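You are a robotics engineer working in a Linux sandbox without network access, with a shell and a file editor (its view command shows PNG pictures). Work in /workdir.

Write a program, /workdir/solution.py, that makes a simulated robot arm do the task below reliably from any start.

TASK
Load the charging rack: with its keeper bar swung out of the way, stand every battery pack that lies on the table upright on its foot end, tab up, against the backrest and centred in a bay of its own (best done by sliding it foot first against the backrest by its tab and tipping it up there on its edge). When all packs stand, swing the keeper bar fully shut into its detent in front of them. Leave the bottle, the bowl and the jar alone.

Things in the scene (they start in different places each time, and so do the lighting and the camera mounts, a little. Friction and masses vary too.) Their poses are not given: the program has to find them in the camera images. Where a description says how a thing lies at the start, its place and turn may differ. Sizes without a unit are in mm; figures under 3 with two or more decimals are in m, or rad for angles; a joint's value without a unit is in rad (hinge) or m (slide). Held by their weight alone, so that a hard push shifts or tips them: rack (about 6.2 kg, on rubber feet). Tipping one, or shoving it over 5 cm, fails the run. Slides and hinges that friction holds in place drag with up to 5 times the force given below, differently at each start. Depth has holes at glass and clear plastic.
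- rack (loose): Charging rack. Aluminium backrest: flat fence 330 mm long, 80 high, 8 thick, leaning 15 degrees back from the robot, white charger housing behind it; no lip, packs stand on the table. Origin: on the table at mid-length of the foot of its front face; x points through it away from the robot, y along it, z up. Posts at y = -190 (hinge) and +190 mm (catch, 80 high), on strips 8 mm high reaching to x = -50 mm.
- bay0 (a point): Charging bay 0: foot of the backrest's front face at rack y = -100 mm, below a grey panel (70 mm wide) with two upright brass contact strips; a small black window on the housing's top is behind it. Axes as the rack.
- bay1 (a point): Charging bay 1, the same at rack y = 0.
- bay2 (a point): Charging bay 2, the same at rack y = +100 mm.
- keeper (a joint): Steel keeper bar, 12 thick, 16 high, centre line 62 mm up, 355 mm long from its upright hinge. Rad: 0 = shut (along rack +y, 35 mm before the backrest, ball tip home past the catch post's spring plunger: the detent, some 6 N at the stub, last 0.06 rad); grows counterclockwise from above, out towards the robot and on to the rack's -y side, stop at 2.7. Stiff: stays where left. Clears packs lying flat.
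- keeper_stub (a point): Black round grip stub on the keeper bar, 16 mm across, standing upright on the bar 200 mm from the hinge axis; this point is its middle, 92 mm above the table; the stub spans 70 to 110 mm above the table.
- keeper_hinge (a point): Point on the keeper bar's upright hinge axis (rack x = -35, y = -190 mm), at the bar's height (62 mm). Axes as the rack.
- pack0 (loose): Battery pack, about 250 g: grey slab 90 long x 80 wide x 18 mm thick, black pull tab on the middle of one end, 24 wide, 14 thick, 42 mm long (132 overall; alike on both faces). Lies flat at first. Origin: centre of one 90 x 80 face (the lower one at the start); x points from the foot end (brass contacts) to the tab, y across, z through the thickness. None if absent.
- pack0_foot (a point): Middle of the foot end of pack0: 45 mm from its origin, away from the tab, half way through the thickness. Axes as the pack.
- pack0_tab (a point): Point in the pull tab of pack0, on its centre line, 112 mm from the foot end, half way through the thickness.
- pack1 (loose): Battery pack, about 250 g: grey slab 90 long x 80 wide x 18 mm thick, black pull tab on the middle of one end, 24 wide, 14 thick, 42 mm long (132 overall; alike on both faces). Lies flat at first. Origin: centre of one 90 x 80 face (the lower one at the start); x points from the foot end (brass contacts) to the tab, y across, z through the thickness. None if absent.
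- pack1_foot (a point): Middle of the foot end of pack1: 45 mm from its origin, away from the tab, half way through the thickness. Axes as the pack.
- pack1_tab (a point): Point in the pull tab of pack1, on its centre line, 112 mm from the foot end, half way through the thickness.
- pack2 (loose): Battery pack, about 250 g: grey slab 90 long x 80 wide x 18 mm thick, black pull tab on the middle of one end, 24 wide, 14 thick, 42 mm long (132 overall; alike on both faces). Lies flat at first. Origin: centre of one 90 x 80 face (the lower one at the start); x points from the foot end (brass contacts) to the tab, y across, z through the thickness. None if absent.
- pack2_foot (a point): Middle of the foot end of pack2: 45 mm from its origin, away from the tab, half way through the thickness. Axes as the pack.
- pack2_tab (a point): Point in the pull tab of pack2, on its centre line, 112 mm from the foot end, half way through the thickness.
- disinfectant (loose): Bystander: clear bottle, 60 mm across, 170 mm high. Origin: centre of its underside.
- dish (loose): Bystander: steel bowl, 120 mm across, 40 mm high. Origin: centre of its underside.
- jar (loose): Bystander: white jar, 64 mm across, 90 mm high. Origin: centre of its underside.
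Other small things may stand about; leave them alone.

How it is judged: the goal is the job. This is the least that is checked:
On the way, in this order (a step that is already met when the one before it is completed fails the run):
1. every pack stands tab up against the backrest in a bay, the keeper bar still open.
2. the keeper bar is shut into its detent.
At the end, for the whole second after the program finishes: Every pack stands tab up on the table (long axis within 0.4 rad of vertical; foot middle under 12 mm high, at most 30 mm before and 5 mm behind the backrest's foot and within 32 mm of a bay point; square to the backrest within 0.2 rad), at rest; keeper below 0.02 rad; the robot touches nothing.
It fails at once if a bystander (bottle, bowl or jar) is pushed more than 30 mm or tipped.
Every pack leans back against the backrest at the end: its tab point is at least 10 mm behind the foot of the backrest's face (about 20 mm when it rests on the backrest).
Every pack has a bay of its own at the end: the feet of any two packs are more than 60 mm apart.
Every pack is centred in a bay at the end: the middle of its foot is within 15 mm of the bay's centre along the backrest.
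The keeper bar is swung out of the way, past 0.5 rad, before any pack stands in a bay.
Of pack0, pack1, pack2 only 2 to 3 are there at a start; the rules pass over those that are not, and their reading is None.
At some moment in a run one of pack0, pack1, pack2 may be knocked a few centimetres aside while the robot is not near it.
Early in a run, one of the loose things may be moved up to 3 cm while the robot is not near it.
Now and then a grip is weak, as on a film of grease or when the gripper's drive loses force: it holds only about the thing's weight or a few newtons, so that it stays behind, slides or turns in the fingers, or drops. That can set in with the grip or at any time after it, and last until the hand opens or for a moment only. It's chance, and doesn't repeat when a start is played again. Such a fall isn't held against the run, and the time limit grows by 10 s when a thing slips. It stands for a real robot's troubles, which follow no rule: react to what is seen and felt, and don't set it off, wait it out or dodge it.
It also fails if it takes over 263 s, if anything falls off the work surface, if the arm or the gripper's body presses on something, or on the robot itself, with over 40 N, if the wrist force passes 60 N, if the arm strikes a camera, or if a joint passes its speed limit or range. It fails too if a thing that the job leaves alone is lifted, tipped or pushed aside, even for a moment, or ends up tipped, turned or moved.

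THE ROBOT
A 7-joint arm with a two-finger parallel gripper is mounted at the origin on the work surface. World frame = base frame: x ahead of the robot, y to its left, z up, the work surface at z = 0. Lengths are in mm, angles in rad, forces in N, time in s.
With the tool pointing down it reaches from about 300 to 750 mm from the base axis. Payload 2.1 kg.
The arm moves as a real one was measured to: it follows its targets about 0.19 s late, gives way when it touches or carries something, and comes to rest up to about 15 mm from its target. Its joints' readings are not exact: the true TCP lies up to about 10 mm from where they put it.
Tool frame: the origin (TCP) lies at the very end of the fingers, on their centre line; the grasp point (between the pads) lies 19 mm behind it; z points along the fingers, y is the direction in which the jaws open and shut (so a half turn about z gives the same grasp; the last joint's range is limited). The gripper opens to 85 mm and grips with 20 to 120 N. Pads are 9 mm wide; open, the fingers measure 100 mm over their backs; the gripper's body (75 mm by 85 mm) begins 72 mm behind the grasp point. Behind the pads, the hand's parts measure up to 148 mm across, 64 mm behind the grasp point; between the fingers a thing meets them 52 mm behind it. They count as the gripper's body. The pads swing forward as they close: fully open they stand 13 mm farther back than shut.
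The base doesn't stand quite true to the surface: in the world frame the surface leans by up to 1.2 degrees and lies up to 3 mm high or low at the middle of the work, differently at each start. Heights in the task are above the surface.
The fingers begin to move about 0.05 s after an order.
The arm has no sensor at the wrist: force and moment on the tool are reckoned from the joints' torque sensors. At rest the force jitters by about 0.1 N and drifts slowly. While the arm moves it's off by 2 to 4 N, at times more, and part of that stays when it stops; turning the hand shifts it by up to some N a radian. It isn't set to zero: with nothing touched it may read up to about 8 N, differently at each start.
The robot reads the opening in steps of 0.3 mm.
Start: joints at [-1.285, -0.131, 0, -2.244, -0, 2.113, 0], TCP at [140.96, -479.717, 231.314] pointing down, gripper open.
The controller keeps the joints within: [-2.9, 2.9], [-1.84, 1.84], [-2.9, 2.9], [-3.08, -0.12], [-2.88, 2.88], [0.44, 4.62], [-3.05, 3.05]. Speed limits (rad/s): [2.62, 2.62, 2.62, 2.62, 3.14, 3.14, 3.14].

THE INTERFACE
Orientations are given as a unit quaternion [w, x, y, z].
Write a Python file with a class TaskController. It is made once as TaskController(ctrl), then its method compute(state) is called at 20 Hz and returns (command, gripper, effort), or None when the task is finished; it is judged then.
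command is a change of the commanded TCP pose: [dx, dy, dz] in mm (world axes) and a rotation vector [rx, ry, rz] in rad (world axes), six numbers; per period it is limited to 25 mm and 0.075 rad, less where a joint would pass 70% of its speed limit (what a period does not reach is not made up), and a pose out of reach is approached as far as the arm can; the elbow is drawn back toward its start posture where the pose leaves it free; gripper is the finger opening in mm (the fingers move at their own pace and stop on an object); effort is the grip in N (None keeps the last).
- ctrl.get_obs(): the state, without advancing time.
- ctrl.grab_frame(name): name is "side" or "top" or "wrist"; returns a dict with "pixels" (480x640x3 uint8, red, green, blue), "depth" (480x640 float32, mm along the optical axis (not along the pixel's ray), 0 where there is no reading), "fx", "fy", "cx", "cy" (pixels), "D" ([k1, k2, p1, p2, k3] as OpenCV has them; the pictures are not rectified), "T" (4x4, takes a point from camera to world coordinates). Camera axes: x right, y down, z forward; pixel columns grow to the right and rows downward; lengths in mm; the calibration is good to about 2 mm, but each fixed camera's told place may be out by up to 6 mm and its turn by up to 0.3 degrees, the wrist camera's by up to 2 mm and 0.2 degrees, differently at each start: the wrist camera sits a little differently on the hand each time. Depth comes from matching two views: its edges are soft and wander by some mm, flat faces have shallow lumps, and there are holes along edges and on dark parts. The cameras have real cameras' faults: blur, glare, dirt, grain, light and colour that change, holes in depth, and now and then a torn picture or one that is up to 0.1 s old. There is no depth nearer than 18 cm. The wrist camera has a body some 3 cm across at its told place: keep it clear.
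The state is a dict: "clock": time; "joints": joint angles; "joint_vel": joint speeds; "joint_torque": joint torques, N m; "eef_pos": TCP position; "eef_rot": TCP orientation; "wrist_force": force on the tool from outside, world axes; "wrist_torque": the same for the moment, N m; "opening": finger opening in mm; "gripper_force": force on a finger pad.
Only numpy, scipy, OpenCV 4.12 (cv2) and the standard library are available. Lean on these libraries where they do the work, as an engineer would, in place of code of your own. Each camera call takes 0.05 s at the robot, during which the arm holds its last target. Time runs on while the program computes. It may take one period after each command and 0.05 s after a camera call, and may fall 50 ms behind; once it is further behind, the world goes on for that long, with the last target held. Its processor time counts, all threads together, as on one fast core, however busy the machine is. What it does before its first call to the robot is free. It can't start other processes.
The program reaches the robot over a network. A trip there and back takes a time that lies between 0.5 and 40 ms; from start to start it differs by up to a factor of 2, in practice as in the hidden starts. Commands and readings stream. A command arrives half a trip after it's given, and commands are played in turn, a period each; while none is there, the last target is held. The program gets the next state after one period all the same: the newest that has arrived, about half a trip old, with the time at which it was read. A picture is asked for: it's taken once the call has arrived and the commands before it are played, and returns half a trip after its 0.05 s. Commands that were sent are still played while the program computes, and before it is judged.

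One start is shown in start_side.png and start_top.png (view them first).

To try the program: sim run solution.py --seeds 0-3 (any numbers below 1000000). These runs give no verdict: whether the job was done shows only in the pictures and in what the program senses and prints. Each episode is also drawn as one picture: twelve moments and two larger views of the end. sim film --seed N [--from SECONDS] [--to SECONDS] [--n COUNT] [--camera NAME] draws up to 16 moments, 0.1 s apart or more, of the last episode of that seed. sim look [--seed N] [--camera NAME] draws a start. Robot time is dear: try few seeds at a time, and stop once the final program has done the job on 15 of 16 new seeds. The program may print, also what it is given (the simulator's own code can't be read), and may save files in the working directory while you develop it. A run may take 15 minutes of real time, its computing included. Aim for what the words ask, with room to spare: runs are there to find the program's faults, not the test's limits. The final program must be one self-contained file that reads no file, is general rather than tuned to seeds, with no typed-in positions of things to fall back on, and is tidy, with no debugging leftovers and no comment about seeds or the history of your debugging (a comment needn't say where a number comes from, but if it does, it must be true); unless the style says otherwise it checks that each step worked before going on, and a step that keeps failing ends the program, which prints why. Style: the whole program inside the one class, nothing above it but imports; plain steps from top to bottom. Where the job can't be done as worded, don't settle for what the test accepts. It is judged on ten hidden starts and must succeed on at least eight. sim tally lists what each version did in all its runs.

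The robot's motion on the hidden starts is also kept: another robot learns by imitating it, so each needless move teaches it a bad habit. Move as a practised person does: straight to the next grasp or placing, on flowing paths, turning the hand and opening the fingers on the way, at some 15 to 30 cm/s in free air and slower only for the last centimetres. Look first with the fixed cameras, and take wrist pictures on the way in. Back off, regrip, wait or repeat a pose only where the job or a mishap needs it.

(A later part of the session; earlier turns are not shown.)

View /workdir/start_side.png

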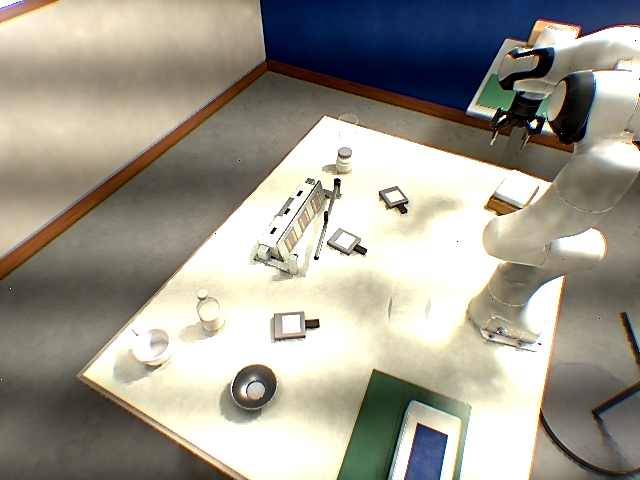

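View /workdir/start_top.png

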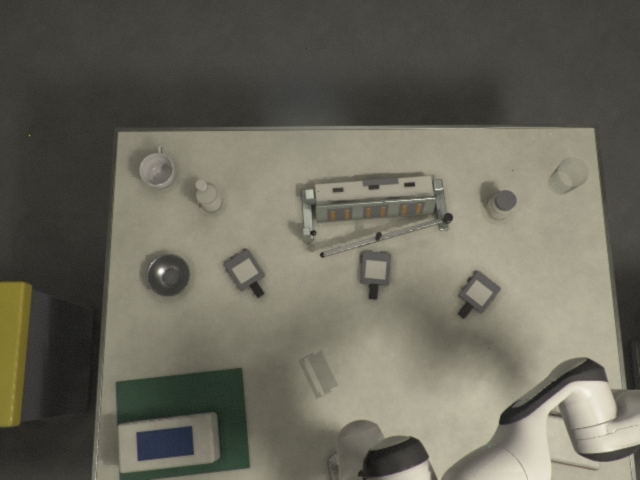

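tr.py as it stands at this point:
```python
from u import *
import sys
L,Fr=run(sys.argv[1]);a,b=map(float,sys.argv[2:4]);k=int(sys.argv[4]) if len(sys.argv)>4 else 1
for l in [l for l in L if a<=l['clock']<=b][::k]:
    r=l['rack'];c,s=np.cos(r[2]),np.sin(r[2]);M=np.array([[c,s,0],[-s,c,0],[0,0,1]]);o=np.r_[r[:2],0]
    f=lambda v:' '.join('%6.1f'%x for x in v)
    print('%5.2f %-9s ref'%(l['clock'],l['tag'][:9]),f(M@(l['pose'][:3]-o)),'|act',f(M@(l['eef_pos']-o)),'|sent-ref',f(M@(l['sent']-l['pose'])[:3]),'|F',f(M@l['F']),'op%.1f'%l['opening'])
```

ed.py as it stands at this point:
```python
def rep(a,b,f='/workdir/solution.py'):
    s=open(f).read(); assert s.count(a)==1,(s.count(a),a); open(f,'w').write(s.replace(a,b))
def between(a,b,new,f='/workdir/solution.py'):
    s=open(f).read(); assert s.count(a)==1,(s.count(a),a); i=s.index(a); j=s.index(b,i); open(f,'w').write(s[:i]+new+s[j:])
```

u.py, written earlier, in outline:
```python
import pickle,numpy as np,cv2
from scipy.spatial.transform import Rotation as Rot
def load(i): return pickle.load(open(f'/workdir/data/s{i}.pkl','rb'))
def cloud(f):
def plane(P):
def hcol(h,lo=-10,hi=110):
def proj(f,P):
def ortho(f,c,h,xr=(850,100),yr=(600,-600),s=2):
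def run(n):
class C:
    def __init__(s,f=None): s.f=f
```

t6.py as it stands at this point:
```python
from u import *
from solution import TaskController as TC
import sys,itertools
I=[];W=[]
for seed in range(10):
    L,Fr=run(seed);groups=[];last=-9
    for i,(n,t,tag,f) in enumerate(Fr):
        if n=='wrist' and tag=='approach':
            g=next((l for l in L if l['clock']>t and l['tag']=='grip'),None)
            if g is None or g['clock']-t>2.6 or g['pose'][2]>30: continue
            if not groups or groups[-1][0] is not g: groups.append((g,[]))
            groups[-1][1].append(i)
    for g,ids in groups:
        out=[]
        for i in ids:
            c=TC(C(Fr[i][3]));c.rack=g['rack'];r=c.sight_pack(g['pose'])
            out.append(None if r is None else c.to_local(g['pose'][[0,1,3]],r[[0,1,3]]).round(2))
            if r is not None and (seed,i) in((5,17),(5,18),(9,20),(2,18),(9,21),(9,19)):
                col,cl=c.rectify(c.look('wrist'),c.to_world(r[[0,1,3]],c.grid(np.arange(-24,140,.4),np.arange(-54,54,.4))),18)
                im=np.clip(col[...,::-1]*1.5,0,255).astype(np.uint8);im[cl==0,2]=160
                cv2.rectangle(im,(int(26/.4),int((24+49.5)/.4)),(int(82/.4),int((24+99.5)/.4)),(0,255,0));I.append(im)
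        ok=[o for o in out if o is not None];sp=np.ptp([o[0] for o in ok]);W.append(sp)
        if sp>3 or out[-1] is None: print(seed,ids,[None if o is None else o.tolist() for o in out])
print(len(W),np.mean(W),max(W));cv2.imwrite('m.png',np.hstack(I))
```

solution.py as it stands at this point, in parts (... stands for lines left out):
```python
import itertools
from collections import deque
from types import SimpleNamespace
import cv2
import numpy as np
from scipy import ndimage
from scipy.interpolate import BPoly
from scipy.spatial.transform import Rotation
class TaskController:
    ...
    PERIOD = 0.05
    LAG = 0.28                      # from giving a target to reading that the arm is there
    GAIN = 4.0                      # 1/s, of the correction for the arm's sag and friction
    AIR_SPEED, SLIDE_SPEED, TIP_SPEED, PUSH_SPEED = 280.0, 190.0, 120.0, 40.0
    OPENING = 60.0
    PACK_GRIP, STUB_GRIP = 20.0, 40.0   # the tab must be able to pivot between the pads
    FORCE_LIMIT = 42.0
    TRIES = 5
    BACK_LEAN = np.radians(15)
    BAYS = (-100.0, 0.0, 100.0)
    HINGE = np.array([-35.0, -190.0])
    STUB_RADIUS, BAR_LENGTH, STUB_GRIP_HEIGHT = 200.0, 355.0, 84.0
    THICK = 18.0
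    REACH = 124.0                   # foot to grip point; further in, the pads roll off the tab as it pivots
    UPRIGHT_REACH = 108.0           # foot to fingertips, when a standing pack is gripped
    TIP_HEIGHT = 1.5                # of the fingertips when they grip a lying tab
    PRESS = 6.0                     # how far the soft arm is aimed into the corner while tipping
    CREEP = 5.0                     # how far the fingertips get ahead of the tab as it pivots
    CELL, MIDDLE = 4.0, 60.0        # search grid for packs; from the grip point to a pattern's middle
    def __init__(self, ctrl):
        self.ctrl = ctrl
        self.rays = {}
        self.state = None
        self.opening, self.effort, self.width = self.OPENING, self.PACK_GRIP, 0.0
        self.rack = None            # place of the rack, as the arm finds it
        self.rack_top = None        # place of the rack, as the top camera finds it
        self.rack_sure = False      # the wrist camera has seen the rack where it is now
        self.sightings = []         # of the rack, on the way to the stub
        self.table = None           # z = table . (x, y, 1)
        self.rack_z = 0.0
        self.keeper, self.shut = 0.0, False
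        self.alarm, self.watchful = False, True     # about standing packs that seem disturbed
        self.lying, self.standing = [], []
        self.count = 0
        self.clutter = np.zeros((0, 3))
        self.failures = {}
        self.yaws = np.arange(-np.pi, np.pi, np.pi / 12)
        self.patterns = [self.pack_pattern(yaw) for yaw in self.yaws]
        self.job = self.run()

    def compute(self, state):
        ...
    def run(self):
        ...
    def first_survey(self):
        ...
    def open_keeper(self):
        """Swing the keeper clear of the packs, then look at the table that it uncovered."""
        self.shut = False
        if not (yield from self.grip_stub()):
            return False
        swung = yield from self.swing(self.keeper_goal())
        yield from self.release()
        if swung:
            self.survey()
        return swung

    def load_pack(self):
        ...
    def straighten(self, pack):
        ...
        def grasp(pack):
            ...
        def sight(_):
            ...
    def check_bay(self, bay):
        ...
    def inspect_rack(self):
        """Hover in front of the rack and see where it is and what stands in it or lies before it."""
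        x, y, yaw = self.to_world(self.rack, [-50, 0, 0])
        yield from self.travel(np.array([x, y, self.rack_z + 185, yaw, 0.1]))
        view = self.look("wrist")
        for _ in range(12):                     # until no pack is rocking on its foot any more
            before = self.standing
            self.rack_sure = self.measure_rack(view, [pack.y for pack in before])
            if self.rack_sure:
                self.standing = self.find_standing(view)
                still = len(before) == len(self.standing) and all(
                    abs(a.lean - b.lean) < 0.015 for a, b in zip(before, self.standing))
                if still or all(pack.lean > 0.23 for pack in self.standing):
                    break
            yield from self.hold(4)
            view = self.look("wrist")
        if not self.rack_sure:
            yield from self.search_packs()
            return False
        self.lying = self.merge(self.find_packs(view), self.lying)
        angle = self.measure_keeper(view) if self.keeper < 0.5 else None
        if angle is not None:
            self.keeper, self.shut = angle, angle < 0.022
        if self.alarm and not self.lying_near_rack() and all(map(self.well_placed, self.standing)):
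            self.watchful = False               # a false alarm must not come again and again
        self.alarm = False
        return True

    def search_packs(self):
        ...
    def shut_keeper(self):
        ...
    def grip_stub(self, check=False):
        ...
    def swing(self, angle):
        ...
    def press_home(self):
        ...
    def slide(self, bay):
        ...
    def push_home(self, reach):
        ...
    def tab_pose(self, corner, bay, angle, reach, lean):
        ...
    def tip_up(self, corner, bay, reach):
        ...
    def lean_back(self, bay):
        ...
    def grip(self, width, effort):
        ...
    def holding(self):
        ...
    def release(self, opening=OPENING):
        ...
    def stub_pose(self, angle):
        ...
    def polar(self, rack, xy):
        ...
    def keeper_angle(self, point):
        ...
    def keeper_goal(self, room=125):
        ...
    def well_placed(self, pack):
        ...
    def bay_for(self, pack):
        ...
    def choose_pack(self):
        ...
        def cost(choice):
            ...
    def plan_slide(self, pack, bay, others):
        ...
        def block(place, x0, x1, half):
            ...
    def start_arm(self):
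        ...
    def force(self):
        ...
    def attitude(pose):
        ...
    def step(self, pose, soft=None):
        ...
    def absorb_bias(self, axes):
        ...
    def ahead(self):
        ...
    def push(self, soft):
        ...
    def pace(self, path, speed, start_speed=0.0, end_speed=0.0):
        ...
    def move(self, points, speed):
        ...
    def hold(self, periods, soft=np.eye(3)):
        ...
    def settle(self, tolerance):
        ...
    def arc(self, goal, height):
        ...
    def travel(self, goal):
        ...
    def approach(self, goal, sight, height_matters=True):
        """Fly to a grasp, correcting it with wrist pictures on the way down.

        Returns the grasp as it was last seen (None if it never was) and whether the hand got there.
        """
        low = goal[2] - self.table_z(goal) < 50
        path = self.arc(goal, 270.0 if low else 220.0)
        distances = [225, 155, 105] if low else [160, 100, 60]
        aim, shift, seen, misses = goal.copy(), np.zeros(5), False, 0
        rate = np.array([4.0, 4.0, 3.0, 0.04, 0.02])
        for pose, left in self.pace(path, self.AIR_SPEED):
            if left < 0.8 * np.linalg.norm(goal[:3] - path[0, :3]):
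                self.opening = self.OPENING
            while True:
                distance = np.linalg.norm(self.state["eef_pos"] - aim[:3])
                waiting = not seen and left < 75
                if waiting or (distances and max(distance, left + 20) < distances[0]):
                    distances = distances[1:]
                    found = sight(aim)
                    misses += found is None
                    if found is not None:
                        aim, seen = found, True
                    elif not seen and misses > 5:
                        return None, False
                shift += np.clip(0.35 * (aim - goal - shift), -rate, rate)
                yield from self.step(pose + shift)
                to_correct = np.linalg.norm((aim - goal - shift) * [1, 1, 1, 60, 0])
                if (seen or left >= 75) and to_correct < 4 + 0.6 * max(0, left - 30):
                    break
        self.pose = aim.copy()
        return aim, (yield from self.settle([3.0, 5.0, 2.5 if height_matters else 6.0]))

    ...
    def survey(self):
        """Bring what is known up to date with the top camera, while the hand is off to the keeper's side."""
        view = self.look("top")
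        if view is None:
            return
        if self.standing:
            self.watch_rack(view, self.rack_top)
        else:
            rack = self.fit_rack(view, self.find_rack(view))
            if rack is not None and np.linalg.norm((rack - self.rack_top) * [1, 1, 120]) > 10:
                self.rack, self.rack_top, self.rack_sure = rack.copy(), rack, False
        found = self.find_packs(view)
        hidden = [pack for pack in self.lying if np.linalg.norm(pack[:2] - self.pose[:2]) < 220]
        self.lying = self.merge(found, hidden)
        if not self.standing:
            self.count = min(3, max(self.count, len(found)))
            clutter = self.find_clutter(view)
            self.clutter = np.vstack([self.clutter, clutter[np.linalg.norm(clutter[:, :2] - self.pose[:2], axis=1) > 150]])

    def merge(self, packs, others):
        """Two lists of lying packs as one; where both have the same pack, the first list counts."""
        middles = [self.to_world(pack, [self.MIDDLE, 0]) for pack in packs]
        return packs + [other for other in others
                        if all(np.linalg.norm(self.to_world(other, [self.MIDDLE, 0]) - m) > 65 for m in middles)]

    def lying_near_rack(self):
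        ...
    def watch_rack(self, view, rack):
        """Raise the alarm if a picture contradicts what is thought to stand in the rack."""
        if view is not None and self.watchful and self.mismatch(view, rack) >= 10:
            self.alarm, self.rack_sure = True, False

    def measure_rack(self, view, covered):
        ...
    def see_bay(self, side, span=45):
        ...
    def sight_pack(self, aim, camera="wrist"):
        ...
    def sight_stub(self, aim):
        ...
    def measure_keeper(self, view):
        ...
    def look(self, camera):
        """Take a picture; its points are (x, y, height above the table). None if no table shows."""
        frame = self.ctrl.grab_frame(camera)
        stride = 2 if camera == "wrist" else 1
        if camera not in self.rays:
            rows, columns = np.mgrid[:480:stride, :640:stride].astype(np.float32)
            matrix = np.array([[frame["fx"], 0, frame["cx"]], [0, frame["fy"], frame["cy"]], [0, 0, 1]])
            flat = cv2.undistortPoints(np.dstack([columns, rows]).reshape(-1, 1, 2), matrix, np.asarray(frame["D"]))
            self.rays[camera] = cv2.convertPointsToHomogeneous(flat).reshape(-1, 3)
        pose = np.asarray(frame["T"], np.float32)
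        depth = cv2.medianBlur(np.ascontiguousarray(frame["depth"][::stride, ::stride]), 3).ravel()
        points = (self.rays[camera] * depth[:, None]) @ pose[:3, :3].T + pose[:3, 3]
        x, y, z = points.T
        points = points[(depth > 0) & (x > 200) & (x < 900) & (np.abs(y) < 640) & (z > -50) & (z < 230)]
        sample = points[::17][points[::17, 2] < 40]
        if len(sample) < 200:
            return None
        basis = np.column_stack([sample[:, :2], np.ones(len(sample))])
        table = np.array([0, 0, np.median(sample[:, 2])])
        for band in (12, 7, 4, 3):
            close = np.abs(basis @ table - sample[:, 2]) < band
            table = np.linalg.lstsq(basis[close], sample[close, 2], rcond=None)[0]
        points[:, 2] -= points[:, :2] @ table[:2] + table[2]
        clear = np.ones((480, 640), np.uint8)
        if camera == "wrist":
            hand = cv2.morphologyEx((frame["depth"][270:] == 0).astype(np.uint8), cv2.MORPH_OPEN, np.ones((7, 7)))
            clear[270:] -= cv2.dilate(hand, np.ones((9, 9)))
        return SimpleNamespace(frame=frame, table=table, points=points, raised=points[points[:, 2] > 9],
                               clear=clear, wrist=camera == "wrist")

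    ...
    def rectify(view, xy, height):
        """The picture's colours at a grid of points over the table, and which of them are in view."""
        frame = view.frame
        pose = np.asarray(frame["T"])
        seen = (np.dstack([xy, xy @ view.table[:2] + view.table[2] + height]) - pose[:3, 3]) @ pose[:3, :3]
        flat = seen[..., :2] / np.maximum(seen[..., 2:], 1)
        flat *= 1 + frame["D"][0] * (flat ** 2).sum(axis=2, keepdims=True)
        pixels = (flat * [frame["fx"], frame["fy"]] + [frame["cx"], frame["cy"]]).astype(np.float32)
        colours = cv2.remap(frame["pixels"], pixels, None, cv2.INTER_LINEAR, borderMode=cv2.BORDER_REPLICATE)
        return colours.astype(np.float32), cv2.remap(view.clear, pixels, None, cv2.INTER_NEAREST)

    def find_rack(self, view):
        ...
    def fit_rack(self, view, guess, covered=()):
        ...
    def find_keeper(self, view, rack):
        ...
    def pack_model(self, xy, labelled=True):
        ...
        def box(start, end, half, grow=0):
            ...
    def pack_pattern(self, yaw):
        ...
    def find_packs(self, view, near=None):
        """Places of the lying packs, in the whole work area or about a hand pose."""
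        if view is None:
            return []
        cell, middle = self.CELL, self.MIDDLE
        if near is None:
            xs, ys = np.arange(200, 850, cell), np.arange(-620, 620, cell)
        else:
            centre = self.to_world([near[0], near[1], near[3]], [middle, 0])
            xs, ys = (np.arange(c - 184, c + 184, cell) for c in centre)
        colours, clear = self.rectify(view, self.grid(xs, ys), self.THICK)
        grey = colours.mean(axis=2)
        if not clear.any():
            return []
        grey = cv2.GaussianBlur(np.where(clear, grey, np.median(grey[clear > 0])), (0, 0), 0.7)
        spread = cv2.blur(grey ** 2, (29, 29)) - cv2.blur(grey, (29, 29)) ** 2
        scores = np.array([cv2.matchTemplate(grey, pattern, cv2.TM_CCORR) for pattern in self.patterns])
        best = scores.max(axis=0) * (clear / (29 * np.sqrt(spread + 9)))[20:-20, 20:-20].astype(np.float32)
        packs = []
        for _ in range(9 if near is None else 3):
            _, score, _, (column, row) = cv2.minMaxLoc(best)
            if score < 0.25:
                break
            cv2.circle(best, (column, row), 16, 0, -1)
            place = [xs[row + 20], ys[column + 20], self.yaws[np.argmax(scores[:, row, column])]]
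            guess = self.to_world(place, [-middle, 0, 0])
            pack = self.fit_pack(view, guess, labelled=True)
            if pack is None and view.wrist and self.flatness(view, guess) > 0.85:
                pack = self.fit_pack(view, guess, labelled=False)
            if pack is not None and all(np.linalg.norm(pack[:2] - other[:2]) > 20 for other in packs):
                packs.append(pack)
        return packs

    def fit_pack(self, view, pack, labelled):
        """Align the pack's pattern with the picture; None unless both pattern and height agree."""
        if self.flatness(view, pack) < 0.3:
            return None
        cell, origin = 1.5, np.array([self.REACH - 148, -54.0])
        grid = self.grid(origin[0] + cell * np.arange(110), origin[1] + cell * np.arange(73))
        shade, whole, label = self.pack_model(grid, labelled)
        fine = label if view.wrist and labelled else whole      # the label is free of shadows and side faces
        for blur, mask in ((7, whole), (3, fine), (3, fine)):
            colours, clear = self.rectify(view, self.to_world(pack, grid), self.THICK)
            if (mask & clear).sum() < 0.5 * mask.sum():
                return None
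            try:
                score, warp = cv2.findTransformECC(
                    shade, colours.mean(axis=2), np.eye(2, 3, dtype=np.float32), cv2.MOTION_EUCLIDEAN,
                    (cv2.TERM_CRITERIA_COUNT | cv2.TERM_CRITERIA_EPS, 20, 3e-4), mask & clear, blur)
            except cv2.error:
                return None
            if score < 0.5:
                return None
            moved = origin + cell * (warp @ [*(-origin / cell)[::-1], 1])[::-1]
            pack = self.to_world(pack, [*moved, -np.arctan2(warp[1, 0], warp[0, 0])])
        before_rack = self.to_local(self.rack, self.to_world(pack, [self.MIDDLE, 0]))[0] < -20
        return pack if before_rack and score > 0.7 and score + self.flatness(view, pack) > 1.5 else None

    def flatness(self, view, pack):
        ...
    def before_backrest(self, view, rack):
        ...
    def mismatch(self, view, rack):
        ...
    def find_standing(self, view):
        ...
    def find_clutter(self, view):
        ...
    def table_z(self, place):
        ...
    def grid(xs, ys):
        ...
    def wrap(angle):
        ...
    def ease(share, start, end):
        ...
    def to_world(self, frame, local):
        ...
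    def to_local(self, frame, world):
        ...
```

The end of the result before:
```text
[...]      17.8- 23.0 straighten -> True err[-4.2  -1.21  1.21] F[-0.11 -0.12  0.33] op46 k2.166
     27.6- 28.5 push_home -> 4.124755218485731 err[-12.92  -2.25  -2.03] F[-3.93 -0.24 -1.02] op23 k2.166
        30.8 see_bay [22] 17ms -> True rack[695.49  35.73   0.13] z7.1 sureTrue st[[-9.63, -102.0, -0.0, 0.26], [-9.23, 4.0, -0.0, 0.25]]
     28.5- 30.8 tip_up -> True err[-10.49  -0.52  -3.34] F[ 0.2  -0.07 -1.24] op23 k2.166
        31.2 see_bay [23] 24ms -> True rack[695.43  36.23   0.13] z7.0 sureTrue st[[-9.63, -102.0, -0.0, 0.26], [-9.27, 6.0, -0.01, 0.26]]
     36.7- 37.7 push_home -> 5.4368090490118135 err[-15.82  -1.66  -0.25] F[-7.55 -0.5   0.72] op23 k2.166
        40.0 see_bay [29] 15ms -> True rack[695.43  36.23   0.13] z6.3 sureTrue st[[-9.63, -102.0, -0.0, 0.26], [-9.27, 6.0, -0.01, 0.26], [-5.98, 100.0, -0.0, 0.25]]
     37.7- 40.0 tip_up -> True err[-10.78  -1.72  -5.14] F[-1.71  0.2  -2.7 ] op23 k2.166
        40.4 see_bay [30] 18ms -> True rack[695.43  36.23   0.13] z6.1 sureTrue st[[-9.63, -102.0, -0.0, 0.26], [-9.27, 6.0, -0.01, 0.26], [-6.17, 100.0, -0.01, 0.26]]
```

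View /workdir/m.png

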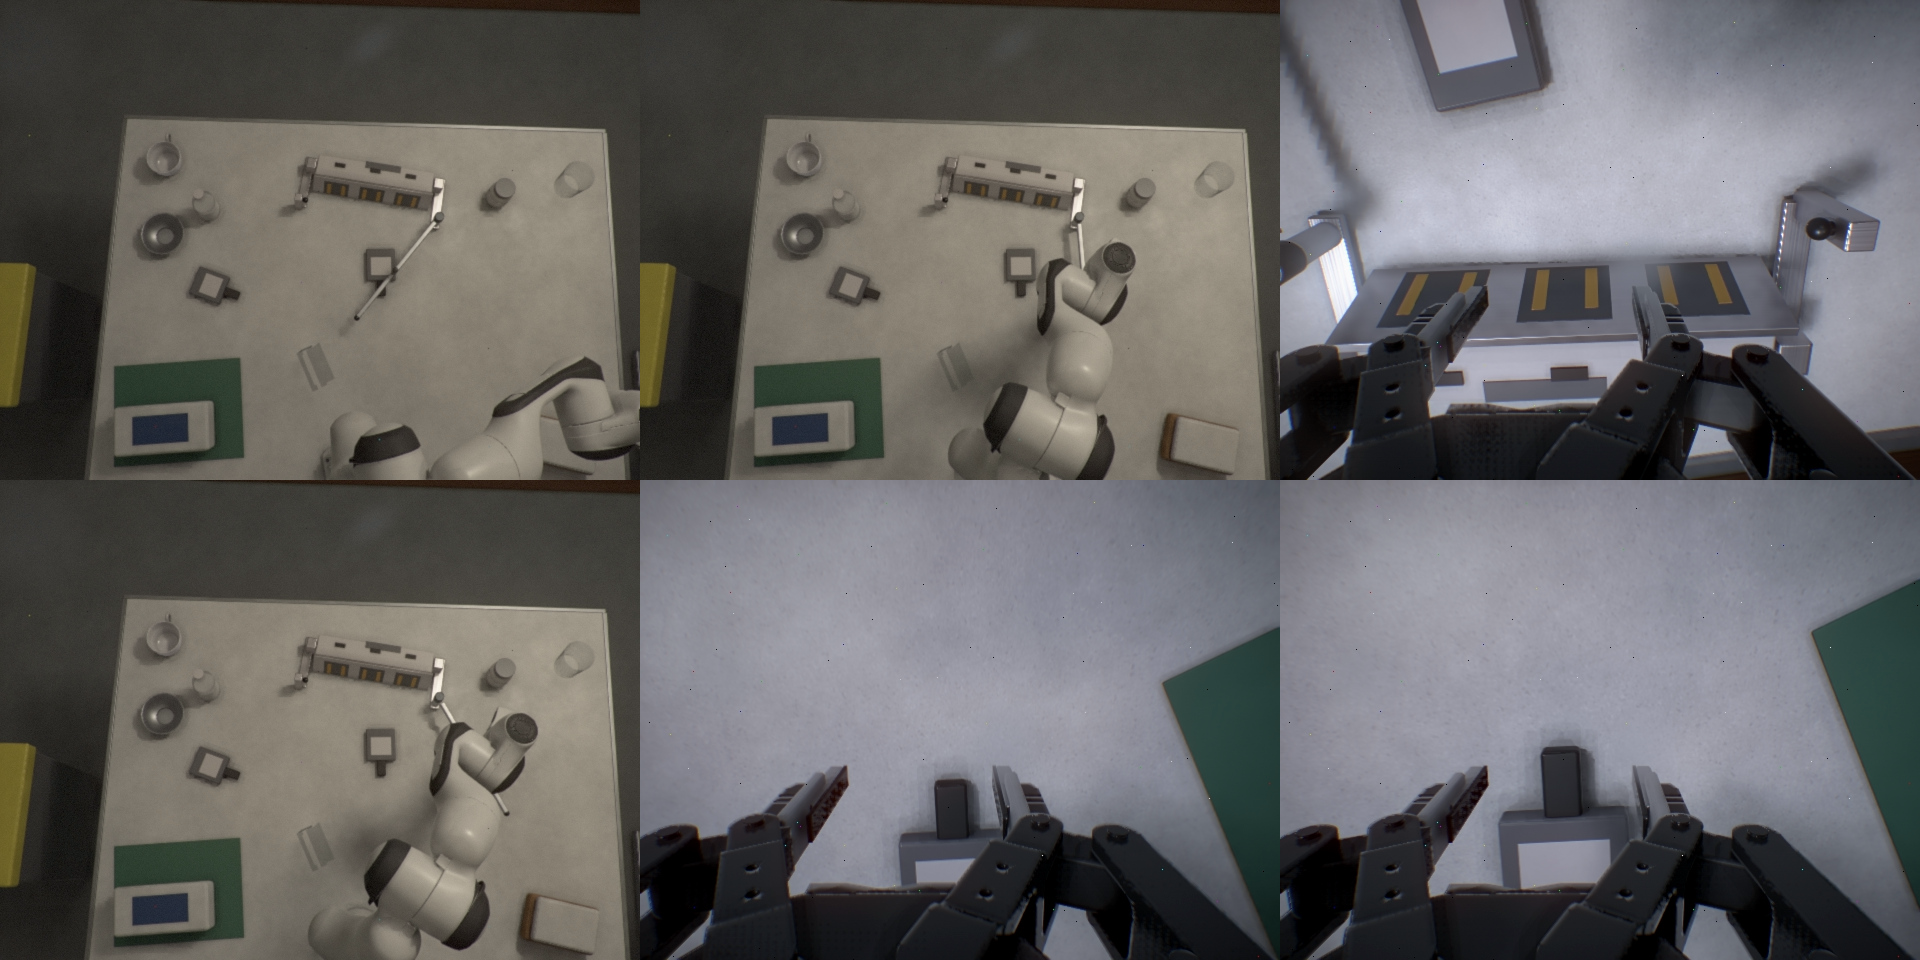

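```bash
cd /workdir; awk '/^seed 14:/,/^seed 15:/' last.txt | head -20 | cut -c1-200; python3 tr.py 14 10.4 14.3 4; sim film --seed 14 --from 10.8 --to 16.3 --n 8 --camera wrist; cp $(ls -t pics/part* | head -1) m.png
```

View /workdir/m.png

```text
seed 14: ran (52.22 s, 0.55 s of it while the program computed)
  peaks (forces smoothed over 0.04 s; joint_speed as a share of its limit): {'wrist_N': 20.13, 'joint_speed': 0.45}
  printed:
         0.0 first_survey [0] 343ms -> None rack[686.75  47.72   0.12] z-3.4 sureFalse ly[[369.0, 244.7, 0.0], [338.3, -316.6, -0.4], [455.9, 4.1, 0.3]] st[]
         2.6 sight_stub [1] 25ms -> [492.97 -80.38  88.46  -0.39   0.  ] h147 rack[691.27  35.17   0.13] True
         2.9 sight_stub [2] 20ms -> [494.21 -78.66  88.73  -0.4    0.  ] h91 rack[691.27  35.17   0.13] True
         3.2 sight_stub [3] 32ms -> [493.68 -78.11  88.53  -0.4    0.  ] h56 rack[691.27  35.17   0.13] True
      0.0-  4.8 approach -> (array([493.68, -78.11,  88.53,  -0.4 ,   0.  ]), np.True_) err[ 2.65 -1.44 -2.35] F[0.35 1.07 0.75] op60 k1.040
      4.8-  5.3 grip -> True err[ 2.55 -1.52 -2.39] F[ 0.7   0.2  -1.39] op14 k1.040
      5.3-  7.2 swing -> True err[-6.4   6.89 -2.06] F[-0.57  0.03 -2.82] op14 k2.166
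      7.2-  7.5 release -> None err[ 0.76 -0.81 -1.13] F[-0.16 -0.26 -1.44] op38 k2.166
         7.5 survey [4] 230ms -> None rack[691.27  35.17   0.13] z5.4 sureTrue ly[[368.8, 244.8, 0.0], [455.6, 4.7, 0.2], [338.3, -316.6, -0.4]] st[]
         9.0 sight_pack [5] 42ms -> [ 341.42 -334.38    7.1    -0.38    0.  ] h185
         9.5 sight_pack [6] 33ms -> None h149
         9.8 sight_pack [7] 41ms -> [ 331.26 -329.99    6.59   -0.31    0.  ] h104
      7.5- 10.9 approach -> (array([ 331.26, -329.99,    6.59,   -0.31,    0.  ]), np.True_) err[-2.15  2.11 -1.02] F[-0.58 -0.04 -0.79] op60 k2.166
     10.9- 11.3 grip -> True err[-0.31  1.03 -0.01] F[-0.97  1.41  1.82] op22 k2.166
     11.3- 13.7 slide -> True err[-19.46  -0.89   0.92] F[ 0.2  -0.92 -1.51] op22 k2.166
     13.7- 14.2 push_home -> -10.795361999520836 err[-15.04  -3.81  -2.34] F[-3.79 -0.43 -1.39] op22 k2.166
        16.5 see_bay [8] 31ms -> True rack[692.23  34.79   0.13] z8.0 sureTrue ly[[368.8, 244.8, 0.0], [455.6, 4.7, 0.2]] st[[-12.04, -104.0, -0.0, 0.29]]
10.43 approach  ref -404.0 -315.8    6.6 |act -407.3 -315.3   18.4 |sent-ref    2.3   -1.1   -1.1 |F   -0.7   -1.6   -1.3 op60.0
10.63 approach  ref -404.0 -315.8    6.6 |act -407.7 -313.8    6.5 |sent-ref    3.5   -1.6   -0.8 |F   -0.6   -1.0   -0.8 op60.0
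10.83 approach  ref -404.0 -315.8    6.6 |act -406.3 -313.1    5.3 |sent-ref    4.2   -2.4   -0.4 |F   -1.0   -0.5   -1.1 op60.0
11.03 grip      ref -404.0 -315.8    6.6 |act -404.9 -314.5    6.3 |sent-ref    4.3   -2.5   -0.3 |F    0.3    0.3   -0.8 op51.6
11.23 grip      ref -404.0 -315.8    6.6 |act -404.2 -314.7    6.6 |sent-ref    4.3   -2.5   -0.3 |F   -1.3    0.4    0.2 op22.1
11.43 slide     ref -395.1 -307.8   10.9 |act -404.1 -314.7    6.6 |sent-ref    4.3   -2.5   -0.3 |F   -1.7    0.8    2.0 op22.1
11.63 slide     ref -373.6 -286.2   15.6 |act -402.7 -313.8    6.8 |sent-ref    4.6   -2.4   -0.1 |F   -2.1   -1.7   -1.4 op22.1
11.83 slide     ref -353.5 -263.4   15.7 |act -385.4 -300.7    7.3 |sent-ref    4.9   -1.6    2.7 |F   -1.7   -2.1   -2.3 op22.1
12.03 slide     ref -334.6 -240.6   15.7 |act -356.9 -275.6    8.7 |sent-ref    3.8   -0.2    5.3 |F    0.1   -1.4   -2.2 op22.1
12.23 slide     ref -314.4 -215.7   15.7 |act -333.2 -251.9   11.3 |sent-ref    1.0    1.2    6.9 |F    0.3   -1.5   -2.6 op22.1
12.43 slide     ref -291.0 -187.8   15.7 |act -315.8 -227.7   13.1 |sent-ref   -1.1    2.3    7.8 |F    0.1   -1.8   -1.7 op22.1
12.63 slide     ref -265.4 -160.3   15.8 |act -296.9 -199.6   14.3 |sent-ref   -2.0    2.7    8.2 |F   -0.3   -1.5   -1.4 op22.1
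12.83 slide     ref -237.1 -135.5   15.8 |act -277.0 -168.4   15.2 |sent-ref   -1.7    2.4    8.3 |F   -1.1   -1.2   -2.0 op22.1
13.03 slide     ref -205.3 -115.5   15.8 |act -254.1 -140.5   20.4 |sent-ref   -0.0    0.4    7.0 |F   -1.3   -1.3   -2.7 op22.1
13.23 slide     ref -173.8 -104.0   15.9 |act -225.2 -119.5   24.2 |sent-ref    1.5   -1.3    3.7 |F   -1.0   -0.1   -2.1 op22.1
13.43 slide     ref -152.5 -100.6   15.9 |act -192.2 -105.4   22.5 |sent-ref    2.9   -2.2    1.2 |F   -1.0   -1.4   -2.5 op22.1
13.63 slide     ref -140.0 -100.0   15.9 |act -164.6  -98.8   17.9 |sent-ref    4.1   -3.0    0.4 |F   -1.0   -0.6   -0.8 op22.1
13.83 push_home ref -132.0 -100.0   15.9 |act -147.6  -99.1   14.6 |sent-ref    4.1   -3.5    0.8 |F   -1.3    0.0   -2.2 op22.1
14.03 push_home ref -124.0 -100.0   15.9 |act -137.5 -101.0   13.9 |sent-ref    4.1   -3.2    1.4 |F   -0.7   -0.3   -1.7 op22.1
14.23 tip_up    ref -116.2 -100.0   19.1 |act -135.3 -102.1   13.4 |sent-ref    0.0   -2.5    1.7 |F   -4.6    0.4   -1.3 op22.1
picture: /workdir/pics/part_5_14.png
```

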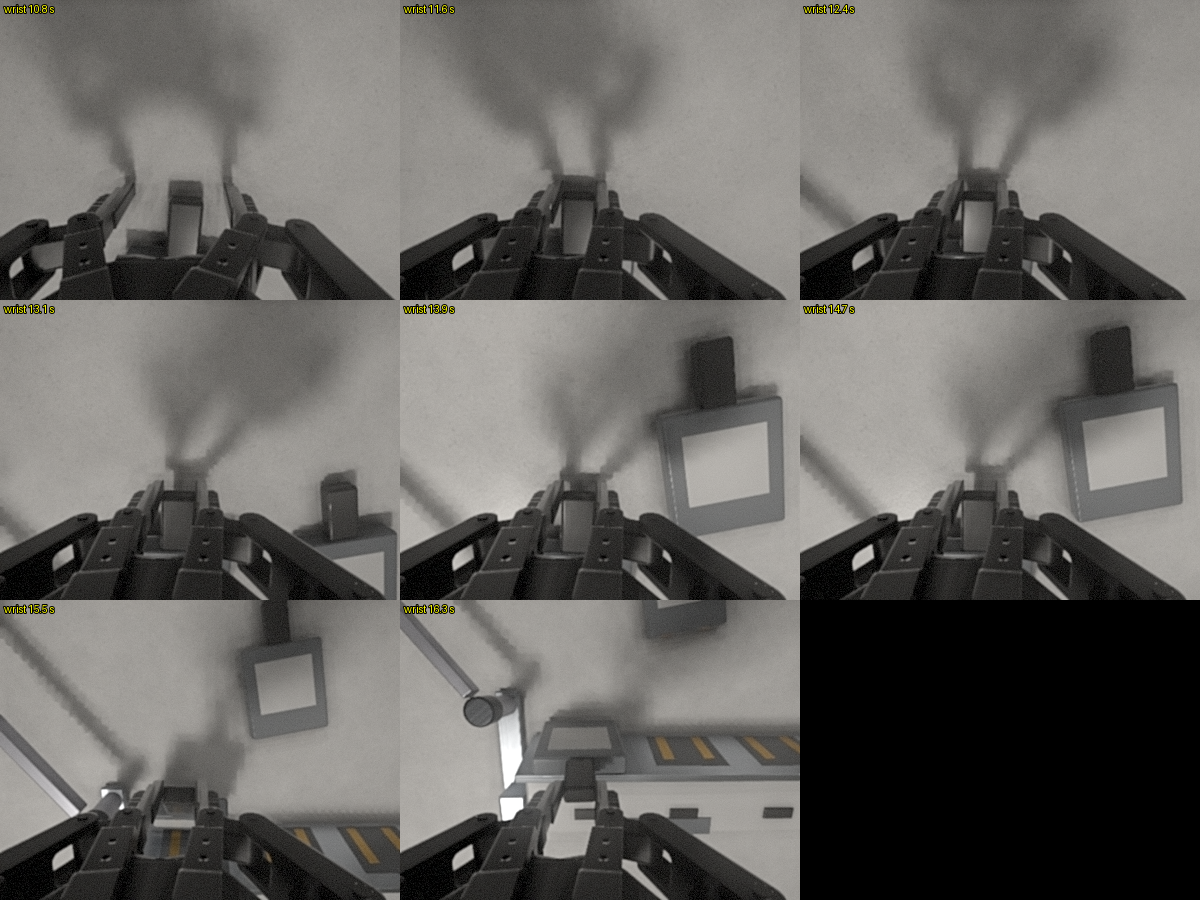

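```bash
cd /workdir; python3 - <<'E'
from ed import *
rep("            if (mask & clear).sum() < 0.5 * mask.sum():\n                return None\n",
"""            shown = [clear[part > 0].mean() for part in (tab, label)]
            if shown[0] < 0.6 or shown[1] < (0.35 if labelled else 0.9):
                return None
""")
rep("""        fine = label if""","""        tab = shade < 0.3
        fine = label if""")
rep("""        before_rack = self.to_local(self.rack, self.to_world(pack, [self.MIDDLE, 0]))[0] < -20
        return pack if before_rack and score > 0.7 and score + self.flatness(view, pack) > 1.5 else None""",
"""        before_rack = self.to_local(self.rack, self.to_world(pack, [self.MIDDLE, 0]))[0] < -20
        dark_tab = colours[tab & (clear > 0)].mean() < 0.85 * np.median(colours[(shade == 1) & (clear > 0)])
        return pack if before_rack and dark_tab and score > 0.7 and score + self.flatness(view, pack) > 1.5 else None""")
rep("""        pose = np.asarray(frame["T"], np.float32)
""","""        pose = np.array(frame["T"], np.float32)
        if camera == "top":
            pose[:2, 3] += self.top_shift
""")
rep("SimpleNamespace(frame=frame, table=table,","SimpleNamespace(frame=frame, pose=pose, table=table,")
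rep("""        frame = view.frame
        pose = np.asarray(frame["T"])
""","""        frame, pose = view.frame, view.pose
""")
rep("        self.rack_sure = False      #","        self.top_shift = np.zeros(2)    # from the top camera's told place to where the arm has it\n        self.rack_sure = False      #")
rep("""        if not (yield from self.grip_stub()):
            return False
        swung = yield from self.swing(self.keeper_goal())""","""        expected = self.stub_pose(self.keeper)
        if not (yield from self.grip_stub()):
            return False
        if not self.rack_sure and not self.failures:            # the stub alone has to place the rack
            self.rack[:2] += (self.pose - expected)[:2]
            self.rack_z += (self.pose - expected)[2]
            self.keeper, self.rack_sure = self.keeper_angle(self.pose), True
        self.align_top()
        swung = yield from self.swing(self.keeper_goal())""")
rep("""        self.lying = self.merge(self.find_packs(view), self.lying)
        angle =""","""        self.align_top()
        self.lying = self.merge(self.find_packs(view), self.lying)
        angle =""")
rep("    def merge(self",'''    def align_top(self):
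        """Shift the top camera's findings so that its rack is the arm's, while both have seen it bare."""
        if self.rack_sure and not self.standing and not self.aligned:
            shift = np.array([*(self.rack - self.rack_top)[:2], 0])
            self.top_shift = self.top_shift + shift[:2]
            self.rack_top, self.clutter = self.rack_top + shift, self.clutter + shift
            self.lying, self.aligned = [pack + shift for pack in self.lying], True

    def merge(self''')
rep("self.rack, self.rack_top, self.rack_sure = rack.copy(), rack, False","self.rack, self.rack_top, self.rack_sure, self.aligned = rack.copy(), rack, False, False")
rep("        self.rack_sure = False      #","        self.aligned = False\n        self.rack_sure = False      #")
rep("""        aim, shift, seen, misses =""","""        if low:                                 # a slight lean on the way down keeps the pack in view
            share = np.linspace(0, 1, len(path))
            path[:, 4] += 0.13 * self.ease(share, 0.25, 0.6) * (1 - self.ease(share, 0.76, 0.96))
        aim, shift, seen, misses =""")
rep("""        if view is not None and self.watchful and""","""        if view is not None and self.watchful and""")
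E
cat > t8.py <<'E'
from u import *
from solution import TaskController as TC
for seed,ids,aim in((14,(5,6,7),[341,-334,5,-.38,0]),(15,(11,12,13,14,15,16),[424,343,5,1.27,0]),(15,(6,),[440,-62,0,.07,0])):
    L,Fr=run(seed)
    for i in ids:
        c=TC(C(Fr[i][3]));c.rack=L[-1]['rack'];print(seed,i,c.sight_pack(np.array(aim,float)))
for seed in range(16):
    L,Fr=run(seed);c=TC(C());it=iter([f for n,t,tag,f in Fr if n!='wrist']);side=[f for n,t,g,f in Fr if n=='side']
    c.ctrl.grab_frame=lambda n:Fr[0][3] if n=='top' or not side else side[0];c.state=L[0];c.start_arm();c.first_survey()
    g=next(l for l in L if l['tag']=='grip');r=c.rack.copy();r[:2]+=(g['pose']-c.stub_pose(c.keeper))[:2]
    print(seed,len(c.lying),'k',round(c.keeper,2),'stub-derived minus final',c.to_local(L[-1]['rack'],r),'wrist-derived',c.to_local(L[-1]['rack'],g['rack']))
E
python3 t8.py; python3 t6.py | tail -8
```

```text
14 5 [ 341.483 -334.247    7.161   -0.386    0.   ]
14 6 None
14 7 None
15 11 None
15 12 None
15 13 [424.438 342.232   7.663   1.274   0.   ]
15 14 [424.119 343.024   7.651   1.266   0.   ]
15 15 [423.151 343.623   7.569   1.251   0.   ]
15 16 [422.867 343.772   7.52    1.245   0.   ]
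15 6 None
0 2 k 0.41 stub-derived minus final [-4.532 -0.432 -0.019] wrist-derived [-1.2    1.983  0.   ]
1 2 k 0.32 stub-derived minus final [-5.004  3.849 -0.003] wrist-derived [-2.218  2.005 -0.003]
2 3 k 0.52 stub-derived minus final [ 1.803 -1.36  -0.028] wrist-derived [0.647 0.501 0.007]
3 2 k 0.81 stub-derived minus final [-3.213  3.141 -0.015] wrist-derived [-4.022  1.474 -0.003]
4 3 k 0.31 stub-derived minus final [ 1.212  3.375 -0.042] wrist-derived [ 0.407  3.5   -0.   ]
5 3 k 0.78 stub-derived minus final [-2.386  2.269 -0.017] wrist-derived [-0.718  4.004 -0.004]
6 2 k 0.94 stub-derived minus final [-4.386  1.731 -0.009] wrist-derived [-3.983  2.007 -0.003]
7 3 k 0.74 stub-derived minus final [ 1.128  0.199 -0.033] wrist-derived [-0.808  2.976  0.008]
8 2 k 0.71 stub-derived minus final [-3.83  -0.893 -0.026] wrist-derived [-2.962  1.54  -0.003]
9 3 k 0.42 stub-derived minus final [ 1.119  2.099 -0.02 ] wrist-derived [ 1.17   1.477 -0.004]
10 3 k 0.27 stub-derived minus final [-1.072  1.54  -0.033] wrist-derived [-0.378  2.5    0.008]
11 3 k 0.93 stub-derived minus final [-1.387  2.479 -0.018] wrist-derived [-2.716  1.48   0.003]
12 3 k 0.39 stub-derived minus final [-0.338  4.341 -0.02 ] wrist-derived [1.136 3.997 0.004]
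13 3 k 0.61 stub-derived minus final [ 0.878  1.443 -0.029] wrist-derived [-0.062  4.5    0.001]
14 3 k 1.07 stub-derived minus final [-3.504  3.246 -0.016] wrist-derived [-4.269 -0.501 -0.004]
15 1 k 1.05 stub-derived minus final [-4.185  1.129 -0.025] wrist-derived [-10.322  11.76   -0.025]
1 [11, 12, 13] [[5.97, -0.06, -0.01], [2.23, 2.13, -0.03], [-0.09, 0.49, -0.01]]
2 [10, 11, 12] [[0.13, -3.7, -0.02], [-5.87, 0.87, -0.02], [-0.0, 0.38, -0.0]]
3 [11, 12, 13] [[-4.26, -4.89, 0.04], None, [0.51, -0.69, 0.02]]
6 [8, 9, 10] [[-2.97, -0.78, 0.0], [0.15, -1.71, -0.0], [-0.03, -0.23, 0.0]]
7 [16, 17, 18] [[-4.45, -5.98, 0.03], [-0.91, -3.12, 0.03], [0.17, 0.19, -0.0]]
7 [22, 23, 24] [[-3.68, -6.91, 0.02], [-1.25, -4.25, 0.03], [-0.19, -0.21, 0.01]]
31 2.067096774193548 6.06
```

```bash
cd /workdir; cat > t9.py <<'E'
from u import *
import sys
s=open('solution.py').read()
s=s.replace("            if shown[0] < 0.6","            LOG.append(('shown',np.round(shown,2).tolist()))\n            if shown[0] < 0.6").replace("            if score < 0.5:","            LOG.append(round(score,2))\n            if score < 0.5:").replace("        return pack if before_rack","        LOG.append(('dark',bool(dark_tab),round(self.flatness(view,pack),2)))\n        return pack if before_rack").replace("            guess = self.to_world(place","            LOG.append(('cand',round(score,2),np.round(self.to_local(near[[0,1,3]],self.to_world(place,[-middle,0,0])),1).tolist()))\n            guess = self.to_world(place")
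d={'LOG':[]};exec(s,d);TC=d['TaskController'];I=[];tot=0
for seed in map(int,sys.argv[1:]):
    L,Fr=run(seed)
    for i,(n,t,tag,f) in enumerate(Fr):
        if n=='wrist' and tag=='approach':
            g=next((l for l in L if l['clock']>t and l['tag']=='grip'),None)
            if g is None or g['clock']-t>2.6 or g['pose'][2]>30: continue
            c=TC(C(f));c.rack=g['rack'];d['LOG'].clear();tot+=1
            if c.sight_pack(g['pose']) is None:
                print(seed,i,str(d['LOG'])[:230]);im=f['pixels'][::2,::2,::-1].copy();cv2.putText(im,f'{seed}/{i}',(5,20),0,.7,(0,0,255),2);I.append(im)
print(len(I),'of',tot)
while len(I)%6:I.append(I[0]*0)
cv2.imwrite('m.png',np.vstack([np.hstack(I[k:k+6]) for k in range(0,len(I),6)]))
E
python3 t9.py $(seq 0 15)
```

View /workdir/m.png

```text
0 6 [('cand', 0.49, [-7.9, -5.2, 0.0]), ('shown', [1.0, 0.28]), ('shown', [1.0, 0.28]), ('cand', 0.45, [31.9, 3.5, 1.6]), ('cand', 0.44, [24.2, -12.6, -3.1])]
2 17 [('cand', 0.51, [33.4, -3.5, 1.2]), ('cand', 0.51, [76.8, -43.4, -0.1]), ('cand', 0.47, [20.6, -16.0, 2.8])]
3 12 [('cand', 0.45, [26.3, -28.3, 2.3]), ('cand', 0.44, [24.2, -19.6, -0.9]), ('cand', 0.42, [3.2, -0.7, -2.4])]
3 26 [('cand', 0.5, [24.0, -11.9, 3.1]), ('cand', 0.43, [20.4, -5.8, 1.3]), ('cand', 0.43, [110.9, -162.2, 1.8])]
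4 16 [('cand', 0.47, [5.7, 23.6, -1.7]), ('cand', 0.47, [82.1, 38.3, 2.5]), ('cand', 0.46, [18.7, -10.0, 2.5])]
5 16 [('cand', 0.49, [30.0, -5.1, -1.0]), ('cand', 0.47, [31.6, -4.0, 2.7]), ('cand', 0.41, [93.9, 71.9, -1.3]), ('shown', [0.98, 0.05])]
5 17 [('cand', 0.47, [30.4, 5.2, -2.8]), ('cand', 0.35, [43.2, -10.9, 2.1]), ('cand', 0.35, [92.7, 9.3, 1.9])]
9 5 [('cand', 0.53, [22.5, 2.9, -2.6]), ('cand', 0.46, [15.3, 2.4, 1.1]), ('cand', 0.38, [102.8, -139.3, 1.6])]
10 19 [('cand', 0.5, [71.8, -42.3, -0.0]), ('cand', 0.47, [31.8, 0.8, 1.3]), ('cand', 0.44, [28.0, -6.3, 3.1])]
11 12 [('cand', 0.44, [28.0, -1.1, -3.1]), ('cand', 0.43, [36.1, -4.8, 1.6]), ('cand', 0.43, [76.9, -157.5, 1.9])]
13 18 [('cand', 0.5, [18.1, -7.3, 2.5]), ('cand', 0.45, [25.0, -8.4, -0.9]), ('cand', 0.42, [87.6, 34.3, 2.5])]
14 6 [('cand', 0.54, [3.9, -1.8, 0.0]), ('shown', [1.0, 1.0]), 0.76, ('shown', [1.0, 1.0]), 0.47, ('shown', [1.0, 1.0]), ('cand', 0.45, [36.4, 1.3, -3.1]), ('cand', 0.42, [38.7, -0.6, -1.5])]
14 7 [('cand', 0.5, [-1.2, 0.8, 0.0]), ('shown', [1.0, 0.95]), 0.78, ('shown', [1.0, 0.96]), 0.55, ('shown', [1.0, 0.94]), 0.72, ('dark', False, np.float64(0.92)), ('shown', [1.0, 0.95]), ('cand', 0.44, [40.2, 2.5, -3.1]), ('cand', 0.4
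13 of 144
```

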